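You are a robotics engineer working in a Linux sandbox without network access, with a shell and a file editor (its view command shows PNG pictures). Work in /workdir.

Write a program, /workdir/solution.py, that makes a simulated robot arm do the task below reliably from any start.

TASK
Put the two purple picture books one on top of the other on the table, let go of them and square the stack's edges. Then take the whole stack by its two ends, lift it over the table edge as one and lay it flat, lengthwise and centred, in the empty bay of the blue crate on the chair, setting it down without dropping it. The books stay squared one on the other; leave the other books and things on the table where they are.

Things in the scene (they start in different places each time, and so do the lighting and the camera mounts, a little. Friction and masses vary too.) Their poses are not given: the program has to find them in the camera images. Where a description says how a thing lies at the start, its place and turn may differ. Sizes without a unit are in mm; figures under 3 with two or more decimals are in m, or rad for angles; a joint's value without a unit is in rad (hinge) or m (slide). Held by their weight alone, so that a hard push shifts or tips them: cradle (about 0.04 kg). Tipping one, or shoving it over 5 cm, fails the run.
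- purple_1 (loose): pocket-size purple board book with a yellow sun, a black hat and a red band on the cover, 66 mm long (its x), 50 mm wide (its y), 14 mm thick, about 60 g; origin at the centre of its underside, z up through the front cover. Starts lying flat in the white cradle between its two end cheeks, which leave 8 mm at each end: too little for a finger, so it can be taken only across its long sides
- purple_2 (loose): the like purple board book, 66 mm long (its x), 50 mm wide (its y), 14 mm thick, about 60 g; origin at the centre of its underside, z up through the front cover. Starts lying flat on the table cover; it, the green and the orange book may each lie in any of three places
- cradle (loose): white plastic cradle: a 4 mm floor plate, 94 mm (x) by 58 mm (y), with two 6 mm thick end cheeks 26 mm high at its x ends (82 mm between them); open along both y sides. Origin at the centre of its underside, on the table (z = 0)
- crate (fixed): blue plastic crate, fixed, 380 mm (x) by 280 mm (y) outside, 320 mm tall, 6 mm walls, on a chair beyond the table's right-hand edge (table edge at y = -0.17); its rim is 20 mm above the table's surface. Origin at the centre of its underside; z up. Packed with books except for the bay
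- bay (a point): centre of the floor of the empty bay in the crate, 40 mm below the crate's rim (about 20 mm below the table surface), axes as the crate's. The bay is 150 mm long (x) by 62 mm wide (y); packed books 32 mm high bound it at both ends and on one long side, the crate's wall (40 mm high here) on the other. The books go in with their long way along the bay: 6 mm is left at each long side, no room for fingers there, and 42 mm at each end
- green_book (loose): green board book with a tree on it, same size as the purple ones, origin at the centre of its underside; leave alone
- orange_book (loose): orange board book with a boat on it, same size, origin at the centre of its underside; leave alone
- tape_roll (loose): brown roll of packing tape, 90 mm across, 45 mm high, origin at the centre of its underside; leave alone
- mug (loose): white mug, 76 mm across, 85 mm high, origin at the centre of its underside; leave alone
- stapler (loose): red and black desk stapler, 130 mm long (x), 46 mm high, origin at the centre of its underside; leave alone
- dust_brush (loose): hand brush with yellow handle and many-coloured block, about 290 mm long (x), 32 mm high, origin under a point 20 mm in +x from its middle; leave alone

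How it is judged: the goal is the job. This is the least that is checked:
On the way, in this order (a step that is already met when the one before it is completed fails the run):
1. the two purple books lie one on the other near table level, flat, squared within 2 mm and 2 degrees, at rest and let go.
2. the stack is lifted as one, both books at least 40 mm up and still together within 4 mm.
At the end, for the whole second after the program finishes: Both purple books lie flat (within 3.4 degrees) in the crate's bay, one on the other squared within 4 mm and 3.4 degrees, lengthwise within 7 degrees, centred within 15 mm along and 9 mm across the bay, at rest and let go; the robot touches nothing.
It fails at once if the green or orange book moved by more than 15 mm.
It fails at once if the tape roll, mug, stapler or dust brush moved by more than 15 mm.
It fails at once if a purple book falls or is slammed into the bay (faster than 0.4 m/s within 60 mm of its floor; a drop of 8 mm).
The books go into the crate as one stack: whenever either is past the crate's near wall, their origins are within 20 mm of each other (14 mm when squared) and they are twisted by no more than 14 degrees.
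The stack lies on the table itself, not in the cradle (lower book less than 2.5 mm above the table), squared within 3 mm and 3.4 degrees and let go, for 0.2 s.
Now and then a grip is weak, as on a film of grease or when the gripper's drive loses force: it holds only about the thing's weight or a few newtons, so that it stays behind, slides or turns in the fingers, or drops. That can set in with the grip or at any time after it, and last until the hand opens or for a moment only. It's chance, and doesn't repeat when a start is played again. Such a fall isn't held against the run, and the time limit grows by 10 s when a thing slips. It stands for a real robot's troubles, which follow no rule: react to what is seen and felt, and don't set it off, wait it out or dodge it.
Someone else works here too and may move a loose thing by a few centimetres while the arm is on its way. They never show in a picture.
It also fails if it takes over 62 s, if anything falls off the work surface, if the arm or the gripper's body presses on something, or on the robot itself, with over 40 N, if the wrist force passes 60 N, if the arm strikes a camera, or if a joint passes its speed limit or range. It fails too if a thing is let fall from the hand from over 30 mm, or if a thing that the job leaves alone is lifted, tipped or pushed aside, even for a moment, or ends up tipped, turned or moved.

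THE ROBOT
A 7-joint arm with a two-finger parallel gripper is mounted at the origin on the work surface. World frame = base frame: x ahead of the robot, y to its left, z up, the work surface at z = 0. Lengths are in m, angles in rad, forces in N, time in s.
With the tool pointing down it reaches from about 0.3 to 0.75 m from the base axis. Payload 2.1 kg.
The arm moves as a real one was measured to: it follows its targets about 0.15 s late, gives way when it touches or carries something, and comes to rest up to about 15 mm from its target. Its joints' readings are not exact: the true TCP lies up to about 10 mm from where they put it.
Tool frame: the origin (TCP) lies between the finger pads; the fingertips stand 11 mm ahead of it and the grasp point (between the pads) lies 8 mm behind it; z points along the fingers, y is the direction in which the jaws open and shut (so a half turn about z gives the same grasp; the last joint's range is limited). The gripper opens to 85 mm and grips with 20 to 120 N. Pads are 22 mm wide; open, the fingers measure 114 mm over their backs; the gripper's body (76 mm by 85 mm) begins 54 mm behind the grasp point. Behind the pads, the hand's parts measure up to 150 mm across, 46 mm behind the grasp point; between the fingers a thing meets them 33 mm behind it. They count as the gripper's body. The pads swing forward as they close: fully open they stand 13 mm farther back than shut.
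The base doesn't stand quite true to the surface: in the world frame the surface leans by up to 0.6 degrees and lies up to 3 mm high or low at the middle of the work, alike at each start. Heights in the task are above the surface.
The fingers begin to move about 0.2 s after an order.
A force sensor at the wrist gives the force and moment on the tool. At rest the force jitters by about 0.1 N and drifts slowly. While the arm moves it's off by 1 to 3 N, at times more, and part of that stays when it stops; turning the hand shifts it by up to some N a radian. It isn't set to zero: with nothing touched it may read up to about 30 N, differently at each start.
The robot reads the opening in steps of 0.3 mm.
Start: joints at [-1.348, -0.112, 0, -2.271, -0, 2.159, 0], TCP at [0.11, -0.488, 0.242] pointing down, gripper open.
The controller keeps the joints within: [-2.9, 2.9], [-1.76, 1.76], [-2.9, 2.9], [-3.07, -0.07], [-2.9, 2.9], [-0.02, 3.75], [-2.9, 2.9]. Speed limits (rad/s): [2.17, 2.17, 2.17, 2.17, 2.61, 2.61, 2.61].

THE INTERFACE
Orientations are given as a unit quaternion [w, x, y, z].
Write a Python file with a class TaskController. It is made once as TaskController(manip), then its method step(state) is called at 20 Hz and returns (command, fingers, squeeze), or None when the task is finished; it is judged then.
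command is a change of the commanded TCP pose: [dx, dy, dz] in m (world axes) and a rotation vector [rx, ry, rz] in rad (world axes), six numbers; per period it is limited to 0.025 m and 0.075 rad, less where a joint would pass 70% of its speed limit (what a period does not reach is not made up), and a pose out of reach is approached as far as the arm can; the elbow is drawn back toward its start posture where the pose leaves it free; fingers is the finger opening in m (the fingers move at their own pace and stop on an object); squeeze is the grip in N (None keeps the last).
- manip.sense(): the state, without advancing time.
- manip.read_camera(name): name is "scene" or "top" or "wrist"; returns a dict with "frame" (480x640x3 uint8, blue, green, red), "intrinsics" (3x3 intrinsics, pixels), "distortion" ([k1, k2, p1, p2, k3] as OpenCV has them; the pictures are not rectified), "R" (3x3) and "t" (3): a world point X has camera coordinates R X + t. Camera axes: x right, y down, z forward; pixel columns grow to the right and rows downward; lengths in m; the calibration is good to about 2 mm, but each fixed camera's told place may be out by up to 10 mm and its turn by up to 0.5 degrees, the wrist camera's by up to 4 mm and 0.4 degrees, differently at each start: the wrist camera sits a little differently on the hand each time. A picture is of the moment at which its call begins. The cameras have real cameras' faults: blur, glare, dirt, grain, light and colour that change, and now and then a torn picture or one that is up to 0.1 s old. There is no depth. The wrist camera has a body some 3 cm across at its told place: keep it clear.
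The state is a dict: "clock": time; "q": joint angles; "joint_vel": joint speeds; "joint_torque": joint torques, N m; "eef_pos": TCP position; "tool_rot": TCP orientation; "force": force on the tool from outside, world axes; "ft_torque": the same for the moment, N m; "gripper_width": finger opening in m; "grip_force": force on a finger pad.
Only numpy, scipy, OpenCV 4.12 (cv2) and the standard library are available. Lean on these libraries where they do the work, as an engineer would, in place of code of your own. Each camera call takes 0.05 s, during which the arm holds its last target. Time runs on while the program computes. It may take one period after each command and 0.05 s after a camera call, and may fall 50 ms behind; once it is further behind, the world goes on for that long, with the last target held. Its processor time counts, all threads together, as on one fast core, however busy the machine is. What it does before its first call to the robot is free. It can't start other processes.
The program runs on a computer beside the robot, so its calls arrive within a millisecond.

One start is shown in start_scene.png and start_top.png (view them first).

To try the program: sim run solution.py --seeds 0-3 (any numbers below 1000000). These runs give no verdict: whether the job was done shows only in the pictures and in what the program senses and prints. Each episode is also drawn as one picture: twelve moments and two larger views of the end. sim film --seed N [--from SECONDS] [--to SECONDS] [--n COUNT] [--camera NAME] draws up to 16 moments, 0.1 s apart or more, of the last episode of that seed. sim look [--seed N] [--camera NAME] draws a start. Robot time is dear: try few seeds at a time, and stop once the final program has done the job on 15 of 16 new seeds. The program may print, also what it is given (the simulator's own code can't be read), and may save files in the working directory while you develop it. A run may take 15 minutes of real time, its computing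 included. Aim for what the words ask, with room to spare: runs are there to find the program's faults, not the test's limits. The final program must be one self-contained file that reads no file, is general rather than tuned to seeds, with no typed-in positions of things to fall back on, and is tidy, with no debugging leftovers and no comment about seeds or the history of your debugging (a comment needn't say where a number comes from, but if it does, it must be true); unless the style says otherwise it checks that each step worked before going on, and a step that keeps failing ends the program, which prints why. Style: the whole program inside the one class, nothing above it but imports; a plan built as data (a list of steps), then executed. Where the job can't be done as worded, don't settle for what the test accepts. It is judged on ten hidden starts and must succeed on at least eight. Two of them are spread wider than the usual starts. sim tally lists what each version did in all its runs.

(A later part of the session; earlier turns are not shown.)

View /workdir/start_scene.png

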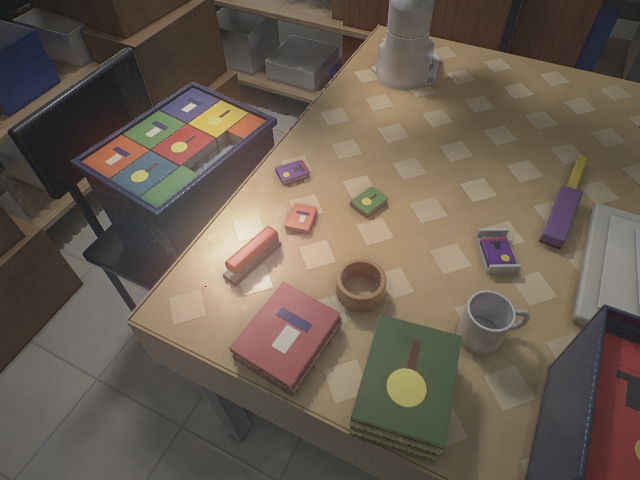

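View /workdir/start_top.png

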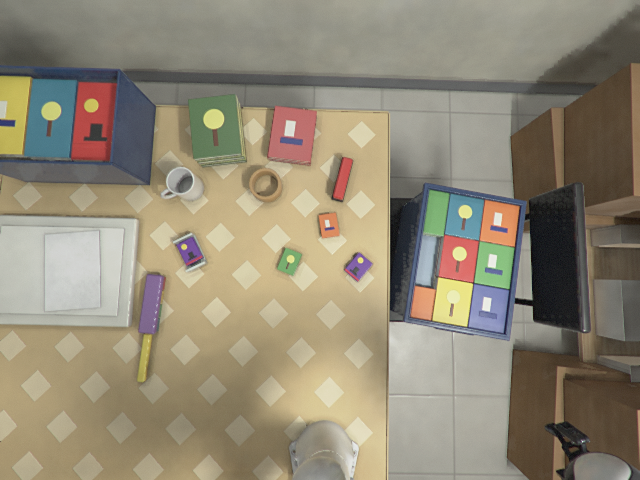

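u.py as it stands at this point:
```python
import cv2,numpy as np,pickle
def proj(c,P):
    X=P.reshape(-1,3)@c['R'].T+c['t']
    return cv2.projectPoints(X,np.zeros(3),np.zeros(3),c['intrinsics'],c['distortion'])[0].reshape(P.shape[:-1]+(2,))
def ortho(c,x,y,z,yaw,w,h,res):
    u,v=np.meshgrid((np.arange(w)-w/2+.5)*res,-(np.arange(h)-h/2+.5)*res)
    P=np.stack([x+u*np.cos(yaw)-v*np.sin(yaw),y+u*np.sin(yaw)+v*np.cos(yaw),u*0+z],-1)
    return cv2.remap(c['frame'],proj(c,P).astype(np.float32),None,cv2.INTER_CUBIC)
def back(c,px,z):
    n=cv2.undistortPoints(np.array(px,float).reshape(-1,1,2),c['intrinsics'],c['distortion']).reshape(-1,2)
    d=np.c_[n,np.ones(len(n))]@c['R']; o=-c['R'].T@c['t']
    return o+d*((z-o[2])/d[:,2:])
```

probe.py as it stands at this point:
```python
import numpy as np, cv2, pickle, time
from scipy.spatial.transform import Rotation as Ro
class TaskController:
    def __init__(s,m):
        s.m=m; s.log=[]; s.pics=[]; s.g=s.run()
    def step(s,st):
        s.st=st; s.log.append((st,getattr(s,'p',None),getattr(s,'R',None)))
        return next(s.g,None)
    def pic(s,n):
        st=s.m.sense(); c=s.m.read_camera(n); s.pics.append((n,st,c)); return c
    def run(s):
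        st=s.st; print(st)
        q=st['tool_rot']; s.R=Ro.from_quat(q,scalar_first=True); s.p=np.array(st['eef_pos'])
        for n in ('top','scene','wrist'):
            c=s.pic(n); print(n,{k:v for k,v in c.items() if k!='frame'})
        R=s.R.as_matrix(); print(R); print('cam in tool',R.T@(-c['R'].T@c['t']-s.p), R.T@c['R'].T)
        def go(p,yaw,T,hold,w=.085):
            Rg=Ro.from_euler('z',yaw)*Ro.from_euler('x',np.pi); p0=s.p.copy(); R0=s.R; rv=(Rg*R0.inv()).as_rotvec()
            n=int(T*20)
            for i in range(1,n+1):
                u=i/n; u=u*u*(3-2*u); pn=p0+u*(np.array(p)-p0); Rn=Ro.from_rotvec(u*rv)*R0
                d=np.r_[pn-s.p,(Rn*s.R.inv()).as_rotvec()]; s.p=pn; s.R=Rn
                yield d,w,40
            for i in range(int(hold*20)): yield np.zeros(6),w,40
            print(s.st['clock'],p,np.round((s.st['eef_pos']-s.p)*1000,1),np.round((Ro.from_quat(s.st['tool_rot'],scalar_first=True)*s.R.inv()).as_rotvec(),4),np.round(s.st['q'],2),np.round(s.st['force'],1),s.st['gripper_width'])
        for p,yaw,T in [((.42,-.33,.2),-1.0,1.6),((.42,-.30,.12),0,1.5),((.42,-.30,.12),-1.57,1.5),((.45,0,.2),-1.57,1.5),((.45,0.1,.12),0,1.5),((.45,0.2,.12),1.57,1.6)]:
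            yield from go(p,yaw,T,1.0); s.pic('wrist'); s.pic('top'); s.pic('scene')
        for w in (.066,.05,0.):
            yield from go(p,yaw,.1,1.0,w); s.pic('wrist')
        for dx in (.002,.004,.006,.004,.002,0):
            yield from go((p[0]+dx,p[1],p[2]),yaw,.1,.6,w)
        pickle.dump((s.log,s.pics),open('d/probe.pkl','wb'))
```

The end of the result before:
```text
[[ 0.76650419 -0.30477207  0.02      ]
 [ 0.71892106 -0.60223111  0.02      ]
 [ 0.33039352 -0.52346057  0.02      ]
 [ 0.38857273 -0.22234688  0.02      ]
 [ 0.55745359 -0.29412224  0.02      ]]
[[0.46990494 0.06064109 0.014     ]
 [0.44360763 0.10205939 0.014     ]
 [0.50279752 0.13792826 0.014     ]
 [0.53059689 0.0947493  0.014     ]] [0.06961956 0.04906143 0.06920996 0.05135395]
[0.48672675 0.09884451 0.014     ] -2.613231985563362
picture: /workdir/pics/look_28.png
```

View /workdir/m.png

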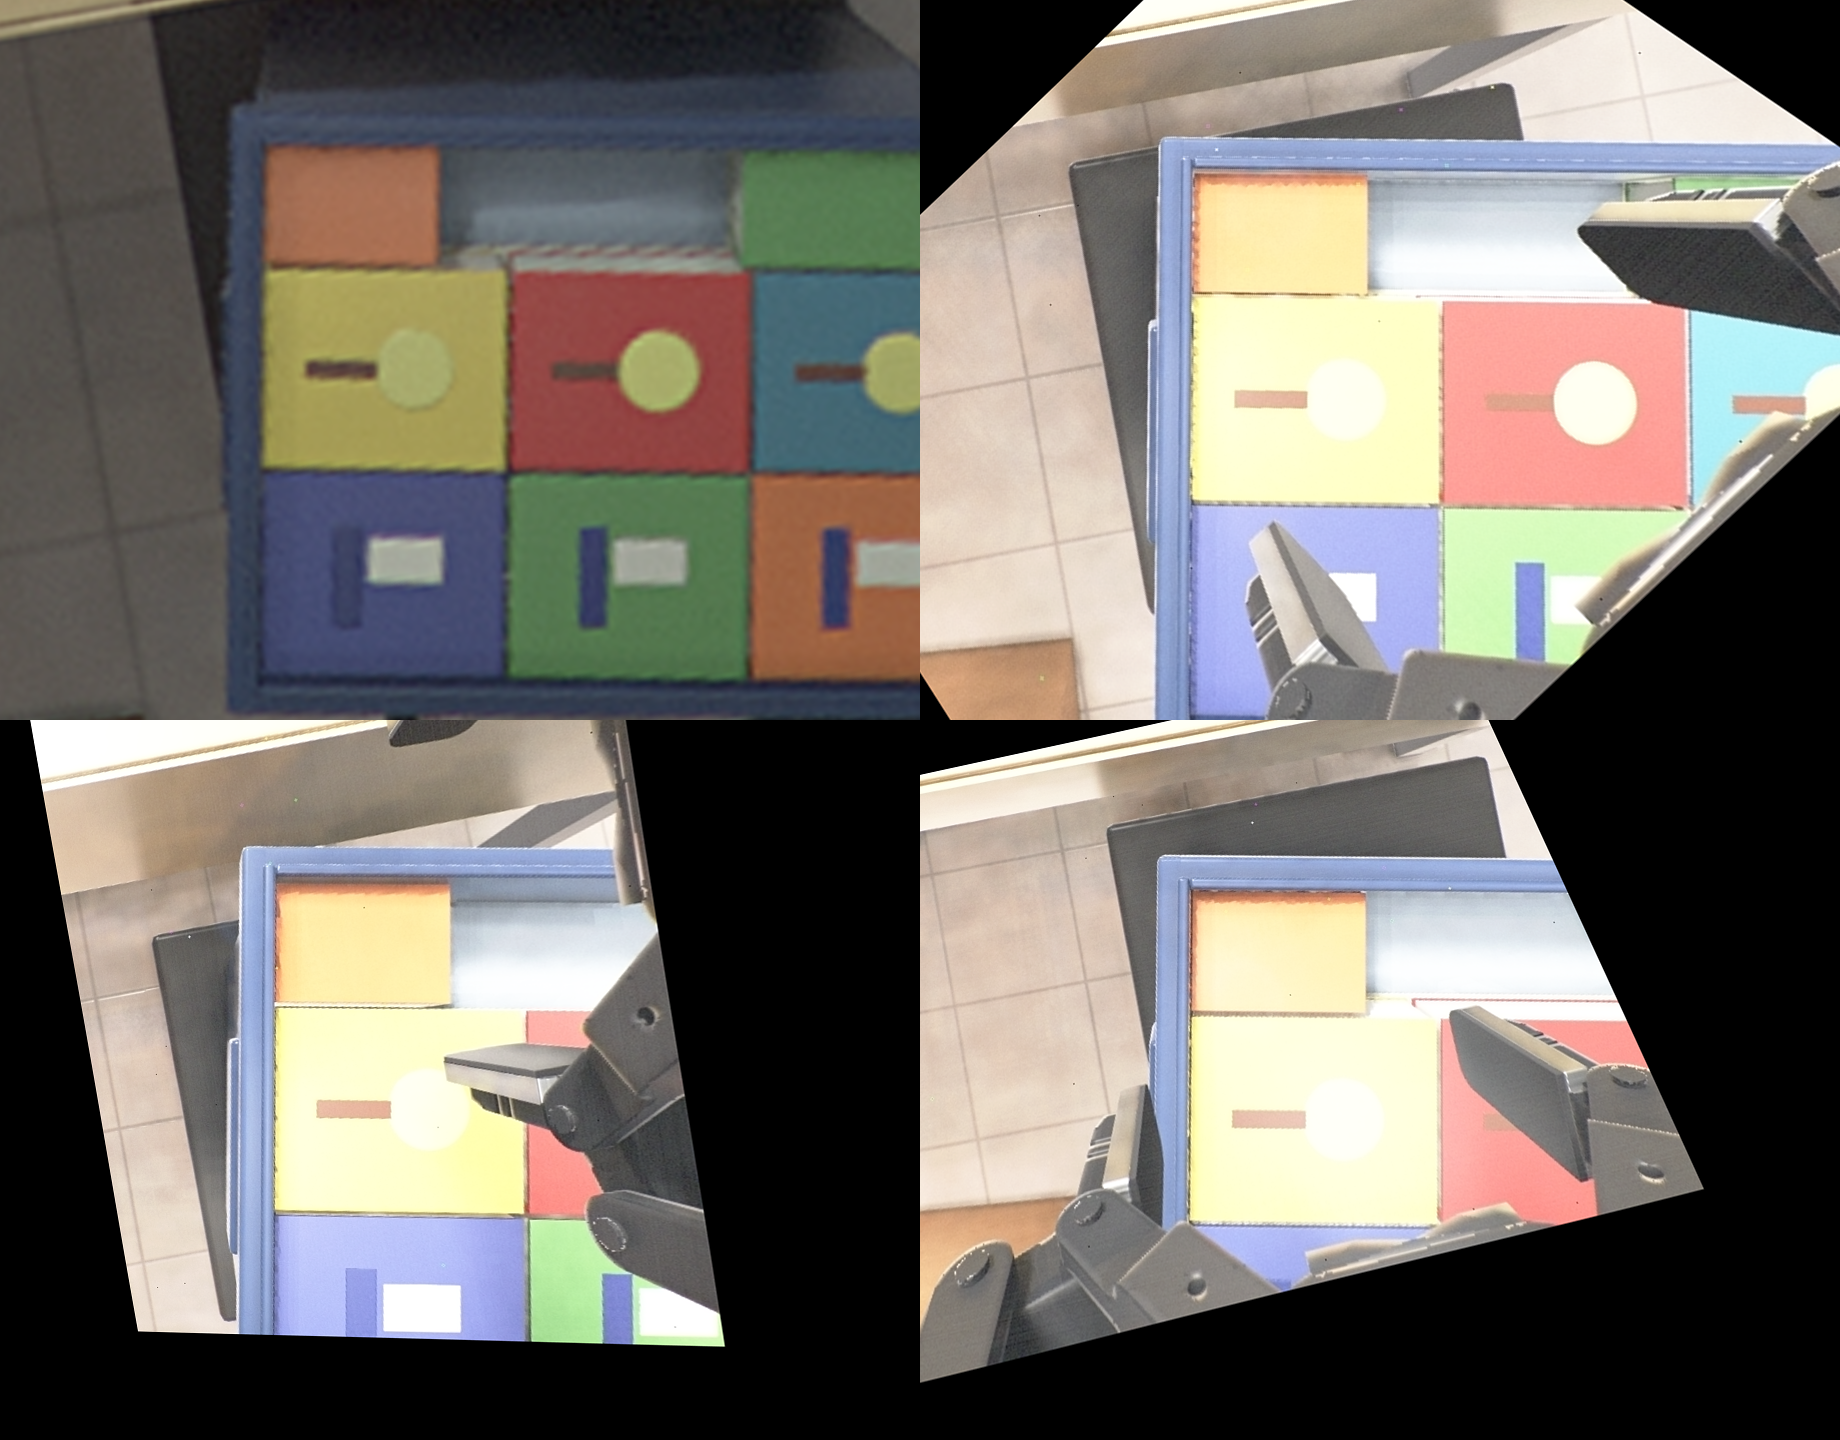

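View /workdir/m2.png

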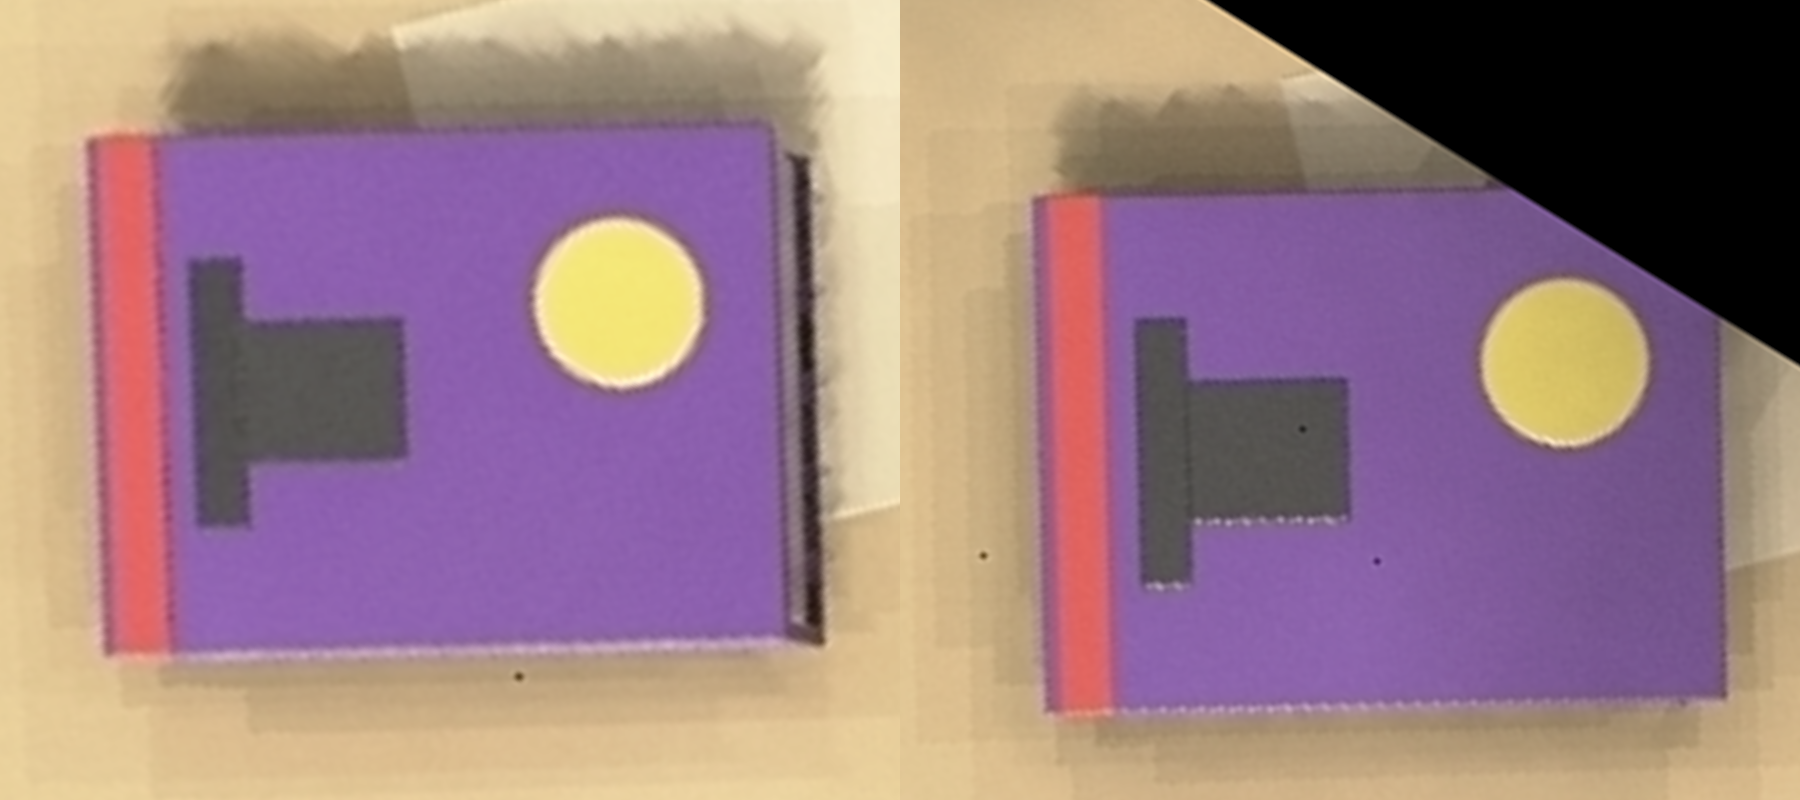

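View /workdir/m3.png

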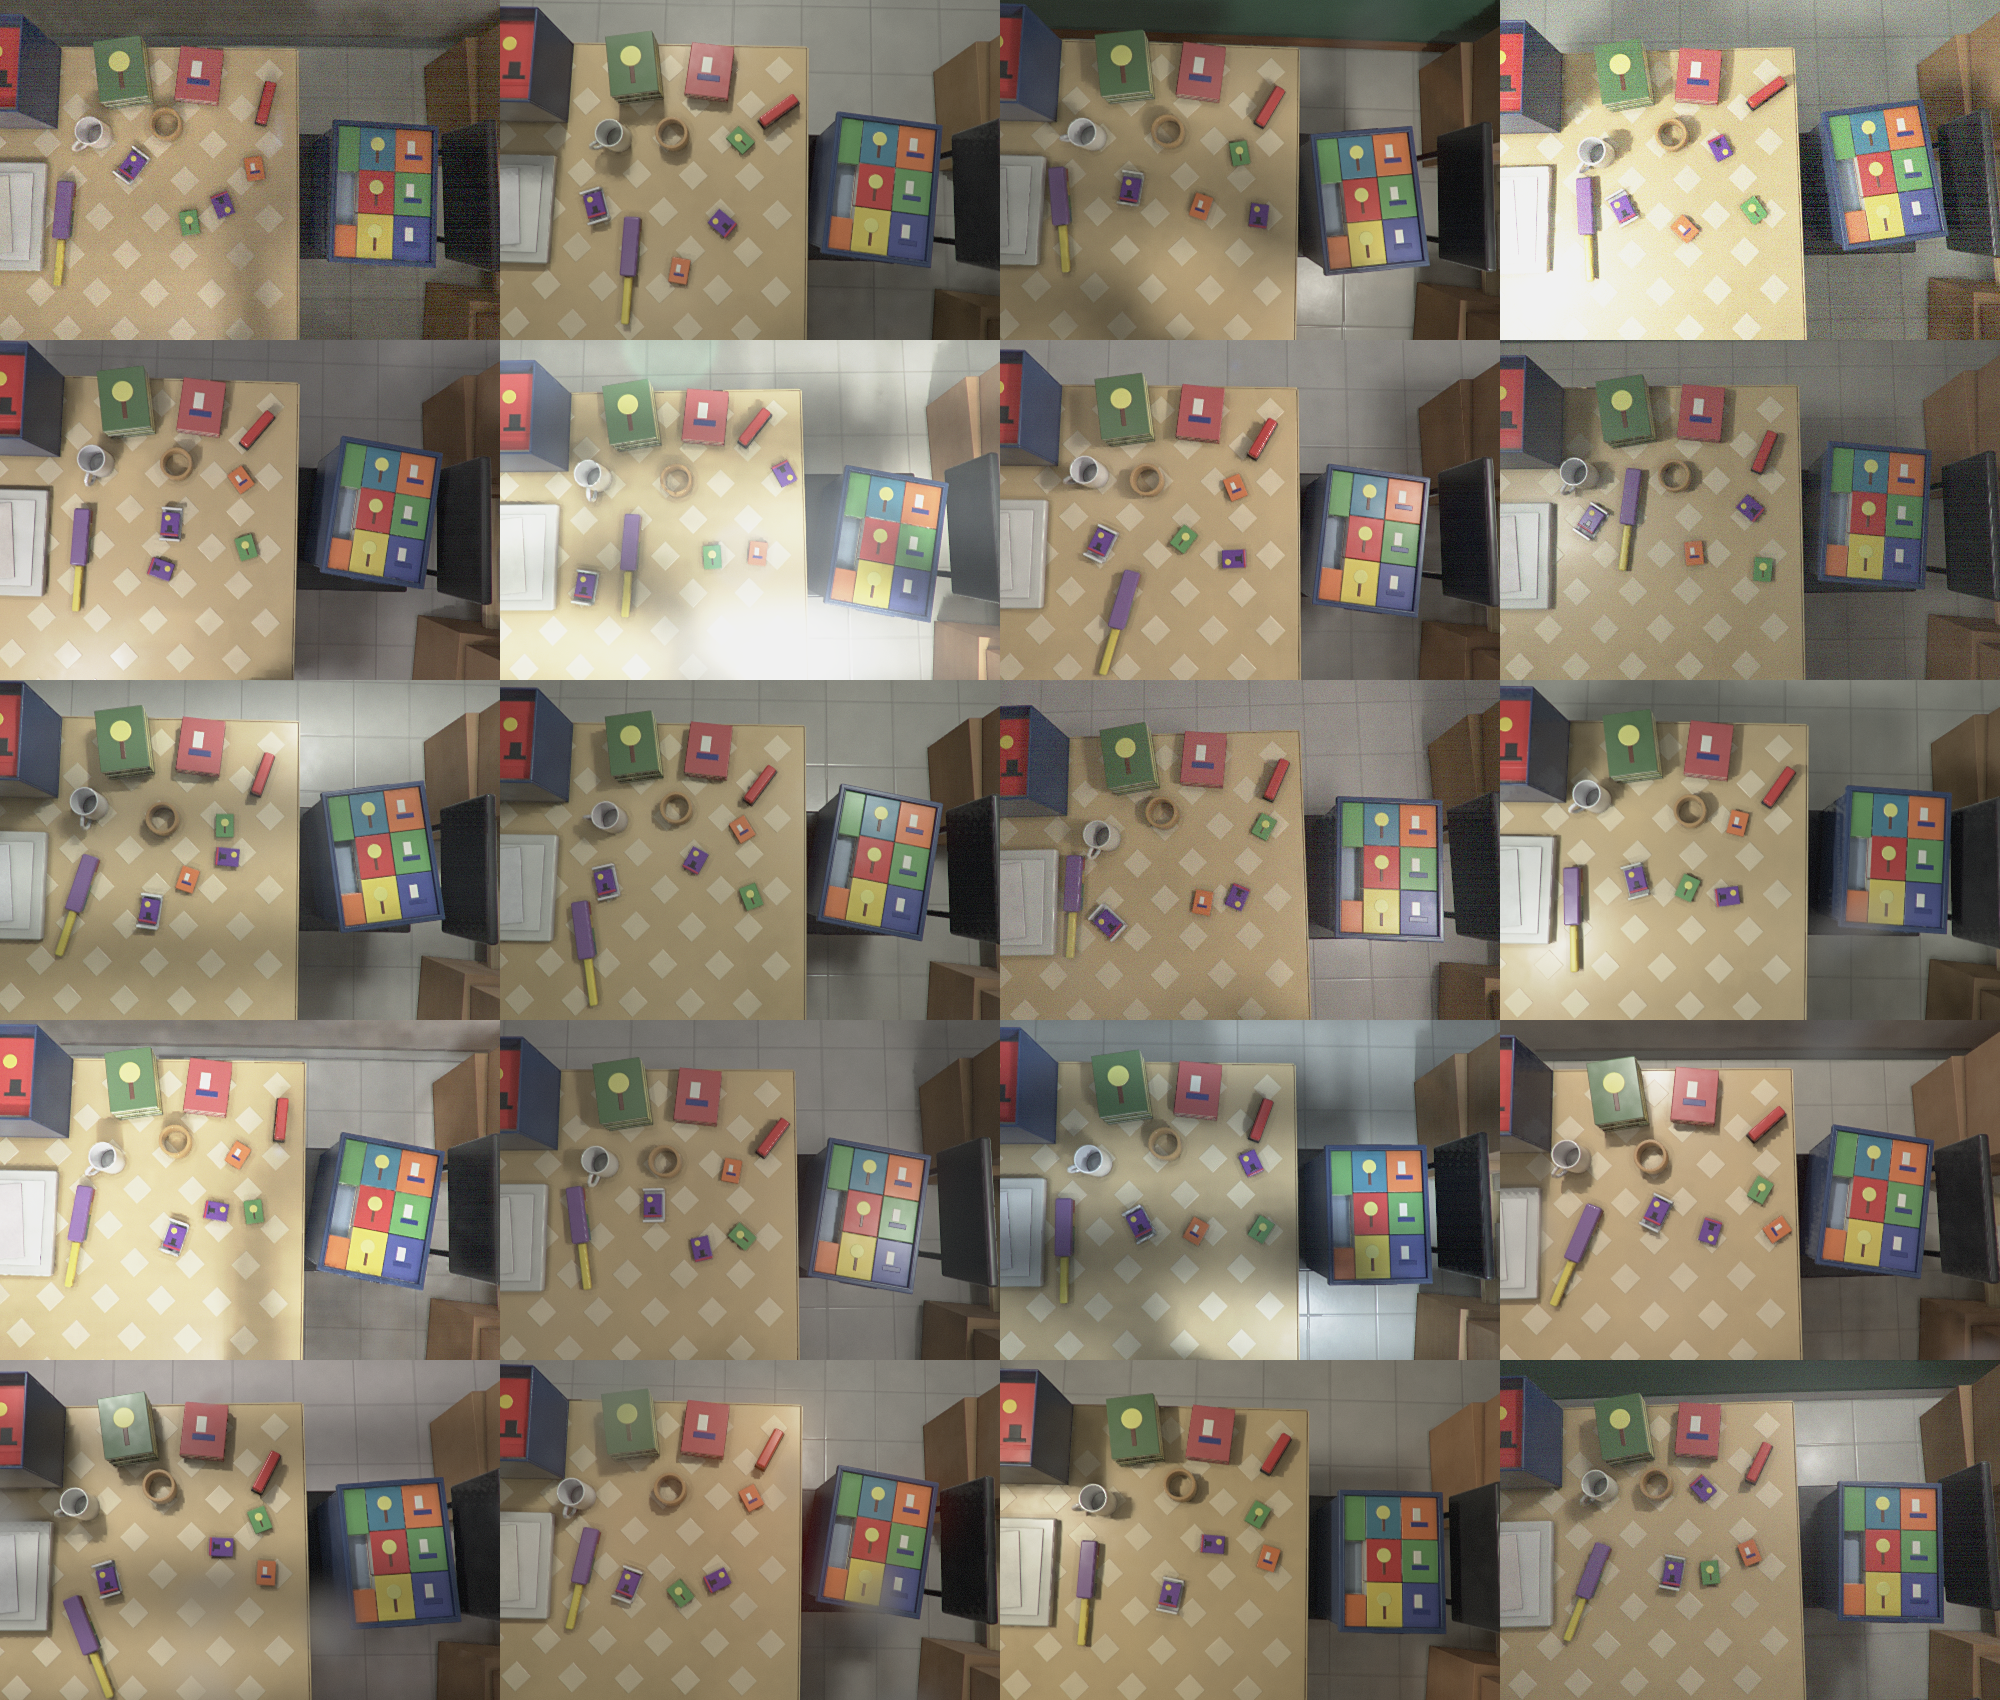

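```bash
cd /workdir; cat > vis.py <<'E'
from collections import deque
from types import SimpleNamespace

import cv2
import numpy as np
from scipy.optimize import least_squares
from scipy.spatial.transform import Rotation


class TaskController:
    LENGTH, WIDTH, THICK = 0.066, 0.050, 0.014
    SUN, SUN_RADIUS = np.array([0.0175, 0.008]), 0.00825
    PURPLE, YELLOW, BLACK, RED = np.array([[175, 90, 140], [110, 230, 245], [80, 80, 80], [90, 90, 230]], float)
    RIM_Z, PACKED_Z, FLOOR_Z = 0.020, 0.012, -0.020
    TABLE_EDGE = -0.17

    def __init__(self, manip):
        self.manip = manip
        self.maps = {}
        self.art = self.cover_art()
        self.cover_edges = self.cover_edge_model()
        self.crate_lines = self.crate_line_model()
        self.crate_edges = self.edge_points(self.crate_lines, 0.005)

    # ------------------------------------------------------------------ models

    def cover_art(self):
        """Points spread over the cover, and their printed colours."""
        x, y = (a.ravel() for a in np.meshgrid(np.arange(-30, 31, 3.0), np.arange(-21, 22, 3.0)))
        points = np.c_[x, y] / 1000
        colours = np.tile(self.PURPLE, (len(x), 1))
        colours[np.linalg.norm(points - self.SUN, axis=1) < self.SUN_RADIUS] = self.YELLOW
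        colours[(x > -23.7) & (((x < -18.5) & (abs(y) < 13)) | ((x < -3.3) & (abs(y) < 6.8)))] = self.BLACK
        colours[x < -26.4] = self.RED
        colours -= colours.mean(0)
        return points, (colours / np.linalg.norm(colours)).astype(np.float32)

    @staticmethod
    def edge_points(lines, spacing):
        """Sample lines (from, to, height in mm, colour change) into points, normals, colour changes.

        The normal points to the right of the line; a colour change of zero stands for any change.
        """
        points, normals, changes = [], [], []
        for a, b, z, change in lines:
            a, b = np.array([*a, z]) / 1000, np.array([*b, z]) / 1000
            length = np.linalg.norm(b - a)
            count = max(1, round(length / spacing))
            points += [a + (b - a) * (i + 0.5) / count for i in range(count)]
            normals += [np.cross(b - a, [0, 0, 1]) / length] * count
            changes += [np.array(change) / max(np.linalg.norm(change), 1e-9)] * count
        return np.array(points), np.array(normals), np.array(changes)

    def cover_edge_model(self):
        """Edges of the cover and its picture, each with the purple on its left."""
        off, hat, band, sun = (-1, 2, -1), self.BLACK - self.PURPLE, self.RED - self.PURPLE, self.YELLOW - self.PURPLE
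        angle = np.linspace(2 * np.pi, 0, 25)
        ring = 1000 * (self.SUN + self.SUN_RADIUS * np.c_[np.cos(angle), np.sin(angle)])
        lines = [((-24, -25), (31, -25), 0, off), ((33, -23), (33, 23), 0, off), ((31, 25), (-24, 25), 0, off),
                 ((-26.4, 24), (-26.4, -24), 0, band), ((-23.7, -12), (-23.7, 12), 0, hat),
                 ((-17, 6.8), (-4.5, 6.8), 0, hat), ((-3.3, 6), (-3.3, -6), 0, hat),
                 ((-4.5, -6.8), (-17, -6.8), 0, hat), ((-23, 13), (-19, 13), 0, hat), ((-19, -13), (-23, -13), 0, hat)]
        lines += [(a, b, 0, sun) for a, b in zip(ring, ring[1:])]
        return self.edge_points(lines, 0.002)

    def crate_line_model(self):
        """Edges of the crate seen from above, from the bay's centre and the table's level."""
        rim, packed, off, any_change = 1000 * self.RIM_Z, 1000 * self.PACKED_Z, (-1, 0, 1), (0, 0, 0)
        outer = [(225, 49), (-179, 49), (-179, -255), (225, -255), (225, 49)]
        inner = [(207, 31), (207, -237), (-161, -237), (-161, 31), (207, 31)]
        lines = [(a, b, rim, off) for ring in (outer, inner) for a, b in zip(ring, ring[1:])]
        return lines + [((-75, 28), (-75, -28), packed, any_change), ((75, -28), (75, 28), packed, any_change),
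                        ((-72, -32), (72, -32), packed, any_change)]

    # ----------------------------------------------------------------- cameras

    def view(self, name, shot):
        if name not in self.maps:
            self.maps[name] = cv2.initUndistortRectifyMap(shot["intrinsics"], shot["distortion"], None,
                                                          shot["intrinsics"], (640, 480), cv2.CV_16SC2)
        image = cv2.remap(shot["frame"], *self.maps[name], cv2.INTER_LINEAR, borderMode=cv2.BORDER_REPLICATE)
        return SimpleNamespace(image=cv2.GaussianBlur(image.astype(np.float32), (0, 0), 0.7),
                               matrix=shot["intrinsics"] @ np.c_[shot["R"], shot["t"]], eye=-shot["R"].T @ shot["t"])

    @staticmethod
    def project(view, points):
        pixels = points @ view.matrix[:, :3].T + view.matrix[:, 3]
        return pixels[..., :2] / pixels[..., 2:]

    @staticmethod
    def sample(image, pixels):
        return cv2.remap(image, pixels.astype(np.float32), None, cv2.INTER_LINEAR)

    @staticmethod
    def turn(yaw):
        return np.array([[np.cos(yaw), -np.sin(yaw)], [np.sin(yaw), np.cos(yaw)]])

    def plan_view(self, view, centre, half, scale, yaw=0.0):
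        """The picture laid on the level plane through centre. Returns it, its valid part, and pixel -> x, y."""
        size = np.round(2 * np.array(half) / scale).astype(int) + 1
        axes = self.turn(yaw) * scale
        to_world = np.c_[axes, centre[:2] - axes @ (size - 1) / 2]
        warp = view.matrix @ np.vstack([to_world, [0, 0, centre[2]], [0, 0, 1]])
        flags = cv2.INTER_LINEAR | cv2.WARP_INVERSE_MAP
        image = cv2.warpPerspective(view.image, warp, tuple(size), flags=flags, borderMode=cv2.BORDER_REPLICATE)
        valid = cv2.warpPerspective(np.ones((480, 640), np.uint8), warp, tuple(size), flags=flags)
        return image, valid > 0, to_world

    @staticmethod
    def purpleness(image):
        blue, green, red = np.moveaxis(image, -1, 0)
        return (np.minimum(blue, red) - green) / (green + 40)

    @staticmethod
    def placed(pose, points):
        """World points of a thing at pose (x, y, z, yaw, tilt about y, tilt about x)."""
        return points @ Rotation.from_euler("zyx", pose[3:]).as_matrix().T + pose[:3]

    def fit_edges(self, view, edges, pose, reaches, slack):
        """Move pose until the model's edges lie on the picture's. Returns it and the share of edges that do.

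        slack is how far each of the pose's six numbers is expected to be from the true one.
        """
        points, normals, changes = edges
        start, slack = np.array(pose, float), np.array(slack)
        pose = start
        for reach in reaches:
            offsets = np.linspace(-reach, reach, 21)
            rays = self.project(view, self.placed(pose, points)[:, None] + offsets[:, None] * (
                self.placed(pose, normals) - pose[:3])[:, None])
            along = self.project(view, self.placed(pose, points + 0.001 * np.cross(normals, [0, 0, 1]))) - rays[:, 10]
            colours = sum(self.sample(view.image, rays + k * along[:, None]) for k in (-0.6, 0, 0.6)) / 3
            stride = np.linalg.norm(rays[:, 11] - rays[:, 10], axis=1)
            slope = np.gradient(colours, axis=1) / stride[:, None, None]
            strength = np.where(changes.any(1)[:, None], np.einsum("nkc,nc->nk", slope, changes),
                                np.linalg.norm(slope, axis=2))
            peak = strength.argmax(1)
            near = np.abs(np.arange(21) - peak[:, None]) * stride[:, None] < 2
            weight = near * np.maximum(strength - 0.6 * strength.max(1, keepdims=True), 0) + 1e-9
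            found = np.einsum("nk,nkd->nd", weight / weight.sum(1, keepdims=True), rays)
            inside = ((rays > 1) & (rays < [638, 478])).all((1, 2))
            good = inside & (strength.max(1) > 2.5) & (peak > 0) & (peak < 20)
            if good.sum() < 20:
                return pose, 0.0
            across = along[:, ::-1] * [1, -1] / np.linalg.norm(along, axis=1, keepdims=True)

            def misfit(trial):
                return ((self.project(view, self.placed(trial, points[good])) - found[good]) * across[good]).sum(1)

            pose = start + slack * least_squares(
                lambda u: np.r_[misfit(start + slack * u), 0.5 * u], (pose - start) / slack, loss="soft_l1",
                f_scale=0.4, max_nfev=8, ftol=1e-3).x
        return pose, (np.abs(misfit(pose)) < 1.0).sum() / inside.sum()

    def find_covers(self, view, centre, half, scales=(1.0,), most=6):
        """Purple covers near centre, best first: a sun on purple, and the turn about it that matches the art."""
        step = 0.002
        image, valid, to_world = self.plan_view(view, centre, half, step)
        image = cv2.GaussianBlur(image, (0, 0), 0.6)
        radius = np.hypot(*np.mgrid[-7:8, -7:8]) * step
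        disc, ring = radius < 0.006, (radius > 0.0095) & (radius < 0.0145)
        disc, ring = disc / disc.sum(), ring / ring.sum()
        yellow = np.log(image[..., 1] + 30) * 2 - np.log(image[..., 0] + 30)
        purple = self.purpleness(image)
        sunny = np.minimum(cv2.filter2D(yellow, -1, disc - ring), 4 * cv2.filter2D(purple, -1, ring) + 0.3) * valid
        rows, columns = np.nonzero((sunny == cv2.dilate(sunny, np.ones((9, 9)))) & (sunny > 0.1))
        yaws = np.radians(np.arange(-180, 180, 5.0))
        points, colours = self.art
        spun = np.einsum("ijy,nj->yni", self.turn(yaws), points - self.SUN) / step
        contrast = cv2.filter2D(yellow, -1, disc - ring)
        covers = []
        for i in np.argsort(-sunny[rows, columns])[:most]:
            low = np.maximum([rows[i] - 3, columns[i] - 3], 0)
            patch = contrast[low[0]:rows[i] + 4, low[1]:columns[i] + 4]
            moments = cv2.moments(np.maximum(patch - 0.7 * patch.max(), 0))
            sun = low[::-1] + np.array([moments["m10"], moments["m01"]]) / moments["m00"]
            seen = self.sample(image, np.concatenate([sun + s * spun for s in scales]))
            tint = self.purpleness(np.median(seen[:, colours[:, 0] > 0], axis=1))
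            seen -= seen.mean(1, keepdims=True)
            match = np.einsum("ync,nc->y", seen, colours) / (np.linalg.norm(seen, axis=(1, 2)) + 1e-6) * (tint > 0.02)
            best = match.argmax()
            scale, yaw = scales[best // len(yaws)], yaws[best % len(yaws)]
            place = view.eye + (np.r_[to_world @ [*sun, 1], centre[2]] - view.eye) / scale
            place[:2] -= self.turn(yaw) @ self.SUN
            covers.append(SimpleNamespace(pose=np.r_[place, yaw, 0, 0], match=match[best]))
        return sorted((c for c in covers if c.match > 0.4), key=lambda c: -c.match)

    def fit_cover(self, view, pose):
        points, normals, changes = self.cover_edges
        outline = np.abs(points[:, :2]).max(1, where=np.abs(points[:, :2]) >= [0.0329, 0.0249], initial=0) > 0
        facing = ((view.eye - self.placed(pose, points)) * (self.placed(pose, normals) - pose[:3])).sum(1) > 0.005
        keep = ~(outline & facing)
        return self.fit_edges(view, (points[keep], normals[keep], changes[keep]), pose,
                              (0.0035, 0.002, 0.0015), (0.02, 0.02, 0.02, 0.2, 0.05, 0.05))

    def find_crate(self, view, centre, half, yaws, step):
        """The bay's pose within half of centre at which the crate's lines lie on most of the picture's edges."""
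        points, normals, _ = self.edge_points(self.crate_lines, step)
        low, high = points[:, :2].min(0), points[:, :2].max(0)
        cells = np.round((points[:, :2] - low) / step).astype(int)
        stencil = np.zeros((cells[:, 1].max() + 1, cells[:, 0].max() + 1, 2), np.float32)
        stencil[cells[:, 1], cells[:, 0], np.abs(normals[:, 1]).round().astype(int)] = np.where(
            points[:, 2] < self.RIM_Z - 0.001, 2, 1)
        best = (-np.inf, None)
        for yaw in yaws:
            middle = np.r_[centre[:2] + self.turn(yaw) @ (low + high) / 2, self.RIM_Z - 0.003]
            image, valid, to_world = self.plan_view(view, middle, (high - low) / 2 + half, step, yaw)
            image = np.sqrt(image)
            gx, gy = (np.sqrt(cv2.transform(cv2.Sobel(image, -1, *d) ** 2, np.ones((1, 3)))) for d in ((1, 0), (0, 1)))
            edges = np.tanh(np.dstack([gx - gy, gy - gx]) / 6) * valid[..., None]
            _, score, _, corner = cv2.minMaxLoc(cv2.matchTemplate(np.maximum(edges, 0), stencil, cv2.TM_CCORR))
            if score > best[0]:
                best = (score, np.r_[to_world @ [*(corner - low / step), 1], 0, yaw, 0, 0])
        return best[1], best[0] / stencil.sum()
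E
cat > t1.py <<'E'
from u import *; import time
from vis import TaskController as T
np.set_printoptions(precision=4,suppress=True,linewidth=200)
log,pics=pickle.load(open('d/probe.pkl','rb')); t=T(None)
top=pics[0][2]; out=[]
for i in [1,2,3,4,5,6]+list(range(9,29)):
    c=dict(top,frame=cv2.imread(f'pics/look_{i}.png')); v=t.view('top',c); t0=time.process_time()
    cs=t.find_covers(v,np.array([.52,.17,.016]),(.3,.37),most=10); t1=time.process_time()
    p,s=t.find_crate(v,np.array([.52,-.33,0]),.17,np.radians(np.arange(-30,31,2.)),.005); t2=time.process_time()
    print(i,[round(float(c.match),2) for c in cs],p[:4],round(s,2),round(t1-t0,3),round(t2-t1,3))
    im=v.image.astype(np.uint8).copy()
    for q in t.project(v,t.placed(p,t.crate_edges[0])).astype(int): im[q[1],q[0]]=255
    for c in cs[:2]:
        for q in t.project(v,t.placed(c.pose,t.cover_edges[0][:78])).astype(int): im[q[1],q[0]]=(0,255,0)
    out.append(im[130:370,140:560])
cv2.imwrite('m.png',np.vstack([np.hstack(out[i:i+4]) for i in range(0,24,4)]))
for n,s,c in pics:
    if n=='wrist' and s['clock']>10:
        v=t.view(n,c); t0=time.process_time(); cs=t.find_covers(v,np.r_[s['eef_pos'][:2],.016],(.17,.17),(.9,.95,1,1.05,1.1),3);t1=time.process_time()
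        for k in cs:
            t2=time.process_time(); p,q=t.fit_cover(v,k.pose); print(s['clock'],k.pose[:4],round(k.match,2),p,q,t1-t0,time.process_time()-t2)
    if n=='wrist' and 1<s['clock']<10:
        v=t.view(n,c); t0=time.process_time();p,sc=t.find_crate(v,np.array([.56,-.29,0]),.04,-.19+np.radians(np.arange(-4,5,1.)),.003); print(p,sc,time.process_time()-t0)
        print(t.fit_edges(v,t.crate_edges,p,(.005,.003,.002),(.02,.02,.02,.1,.002,.002)))
    if n=='scene':
        v=t.view(n,c);print('scene',[(k.pose[:4],round(k.match,2)) for k in t.find_covers(v,np.array([.52,.17,.016]),(.3,.37),most=10)])
E
python3 t1.py
```

View /workdir/m.png

```text
1 [0.83, 0.79] [ 0.5442 -0.3101  0.     -0.2094] 0.79 0.044 0.084
2 [0.88, 0.87] [ 0.5022 -0.2729  0.      0.2094] 0.61 0.034 0.081
3 [0.88, 0.88] [ 0.5067 -0.2875  0.     -0.1745] 0.62 0.038 0.079
4 [0.89, 0.88] [ 0.4745 -0.3305  0.      0.    ] 0.7 0.038 0.087
5 [0.87, 0.86] [ 0.5609 -0.3034  0.     -0.2094] 0.72 0.046 0.09
6 [0.89, 0.75] [ 0.5582 -0.278   0.     -0.0698] 0.66 0.035 0.085
9 [0.89, 0.88] [ 0.5066 -0.2995  0.     -0.0698] 0.77 0.038 0.077
10 [0.89, 0.89] [ 0.5243 -0.2958  0.     -0.1396] 0.78 0.035 0.07
11 [0.89, 0.89] [ 0.4751 -0.2685  0.      0.0698] 0.65 0.038 0.078
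12 [0.87, 0.84] [ 0.5472 -0.3115  0.      0.1396] 0.62 0.04 0.079
13 [0.89, 0.87] [ 0.5649 -0.3029  0.     -0.1745] 0.59 0.038 0.081
14 [0.84, 0.84] [ 0.4883 -0.3084  0.     -0.2094] 0.57 0.042 0.09
15 [0.89, 0.87] [ 0.4981 -0.2668  0.     -0.1396] 0.68 0.042 0.096
16 [0.89, 0.49] [ 0.56   -0.2794  0.     -0.1047] 0.62 0.042 0.09
17 [0.89, 0.86] [ 0.5368 -0.3036  0.      0.1047] 0.73 0.043 0.084
18 [0.88, 0.88] [ 0.5581 -0.2926  0.     -0.2094] 0.71 0.034 0.076
19 [0.89, 0.86] [ 0.515  -0.3153  0.     -0.0349] 0.79 0.049 0.114
20 [0.88, 0.87] [ 0.5441 -0.3372  0.     -0.0698] 0.75 0.049 0.12
21 [0.89, 0.88, 0.4] [ 0.5277 -0.2913  0.     -0.2094] 0.72 0.053 0.129
22 [0.89, 0.89] [ 0.511  -0.2629  0.     -0.1745] 0.64 0.055 0.135
23 [0.87, 0.84] [ 0.5045 -0.2955  0.      0.    ] 0.66 0.053 0.123
24 [0.89, 0.89] [ 0.5495 -0.2748  0.     -0.1745] 0.62 0.064 0.147
25 [0.88, 0.87] [ 0.4953 -0.3423  0.      0.0698] 0.78 0.054 0.135
26 [0.88, 0.86] [ 0.5568 -0.2913  0.     -0.1745] 0.61 0.058 0.134
27 [0.88, 0.87] [ 0.4797 -0.3241  0.     -0.0349] 0.62 0.052 0.138
28 [0.87, 0.87] [ 0.5098 -0.3201  0.     -0.0349] 0.67 0.051 0.121
scene [(array([0.401 , 0.2323, 0.016 , 0.4363]), np.float32(0.86)), (array([ 0.461 ,  0.0969,  0.016 , -2.618 ]), np.float32(0.85))]
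[ 0.5501 -0.3227  0.     -0.19    0.      0.    ] 0.46000975 0.027673411000000314
(array([ 0.549 , -0.324 ,  0.0008, -0.2   , -0.0006, -0.0019]), np.float64(0.3817204301075269))
scene [(array([ 0.4611,  0.0968,  0.016 , -2.618 ]), np.float32(0.86)), (array([0.401 , 0.2322, 0.016 , 0.4363]), np.float32(0.86))]
[ 0.5518 -0.3139  0.     -0.19    0.      0.    ] 0.28535005 0.028491241000000223
(array([ 0.5512, -0.3164, -0.0035, -0.1907,  0.0002,  0.0524]), np.float64(0.5502392344497608))
scene [(array([ 0.4611,  0.0969,  0.016 , -2.618 ]), np.float32(0.86)), (array([0.401 , 0.2322, 0.016 , 0.4363]), np.float32(0.84))]
[ 0.5472 -0.3222  0.     -0.19    0.      0.    ] 0.306168 0.030953839999999566
(array([ 0.5468, -0.3226,  0.0056, -0.2044, -0.0007, -0.0006]), np.float64(0.33163265306122447))
scene [(array([0.4009, 0.2323, 0.016 , 0.4363]), np.float32(0.86)), (array([ 0.4612,  0.0968,  0.016 , -2.618 ]), np.float32(0.85))]
10.7 [ 0.4813  0.0917  0.0309 -2.618 ] 0.93 [ 0.4823  0.0919  0.0214 -2.5931 -0.0389  0.0028] 1.0 0.032593198999999906 0.0119816479999999
scene [(array([ 0.461 ,  0.0969,  0.016 , -2.618 ]), np.float32(0.85)), (array([0.4009, 0.2322, 0.016 , 0.4363]), np.float32(0.83))]
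13.35 [ 0.4825  0.0977  0.0274 -2.618 ] 0.94 [ 0.485   0.0979  0.0207 -2.5852 -0.036   0.0074] 1.0 0.03433154000000016 0.011011862999999344
13.35 [0.4296 0.2299 0.0274 0.4363] 0.91 [ 0.4305  0.2338  0.0219  0.4147 -0.0158  0.0003] 0.9298245614035088 0.03433154000000016 0.00867536400000013
scene [(array([0.4011, 0.2323, 0.016 , 0.4363]), np.float32(0.86)), (array([ 0.4611,  0.0969,  0.016 , -2.618 ]), np.float32(0.85))]
16.1 [ 0.4811  0.1029  0.0273 -2.618 ] 0.89 [ 0.4807  0.1022  0.0227 -2.5889 -0.0413  0.0596] 1.0 0.03158011699999985 0.01251222699999932
16.1 [0.4277 0.2357 0.0273 0.4363] 0.78 [ 0.4265  0.2372  0.0248  0.4136 -0.0139 -0.0072] 0.8872180451127819 0.03158011699999985 0.009314279999999897
scene [(array([0.401 , 0.2323, 0.016 , 0.4363]), np.float32(0.84)), (array([ 0.4612,  0.0968,  0.016 , -2.618 ]), np.float32(0.82))]
17.35 [ 0.4811  0.1029  0.0273 -2.618 ] 0.87 [ 0.4807  0.1022  0.0226 -2.5882 -0.0437  0.0581] 1.0 0.03355515500000017 0.01244489499999979
17.35 [0.4277 0.2358 0.0273 0.4363] 0.78 [ 0.4264  0.2373  0.0246  0.4126 -0.0169 -0.0085] 0.8721804511278195 0.03355515500000017 0.013535100000000355
18.5 [ 0.4811  0.1028  0.0273 -2.618 ] 0.88 [ 0.4807  0.1022  0.0226 -2.5885 -0.0395  0.0583] 0.9930555555555556 0.037675212999999985 0.018635964999999644
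18.5 [0.4277 0.2358 0.0273 0.4363] 0.75 [ 0.4264  0.2374  0.0246  0.4112 -0.0203 -0.0084] 0.8721804511278195 0.037675212999999985 0.014448742999999986
19.65 [ 0.481   0.1028  0.0273 -2.618 ] 0.85 [ 0.4807  0.1023  0.0227 -2.5889 -0.0456  0.0578] 0.9861111111111112 0.03804242200000019 0.01887194800000014
```

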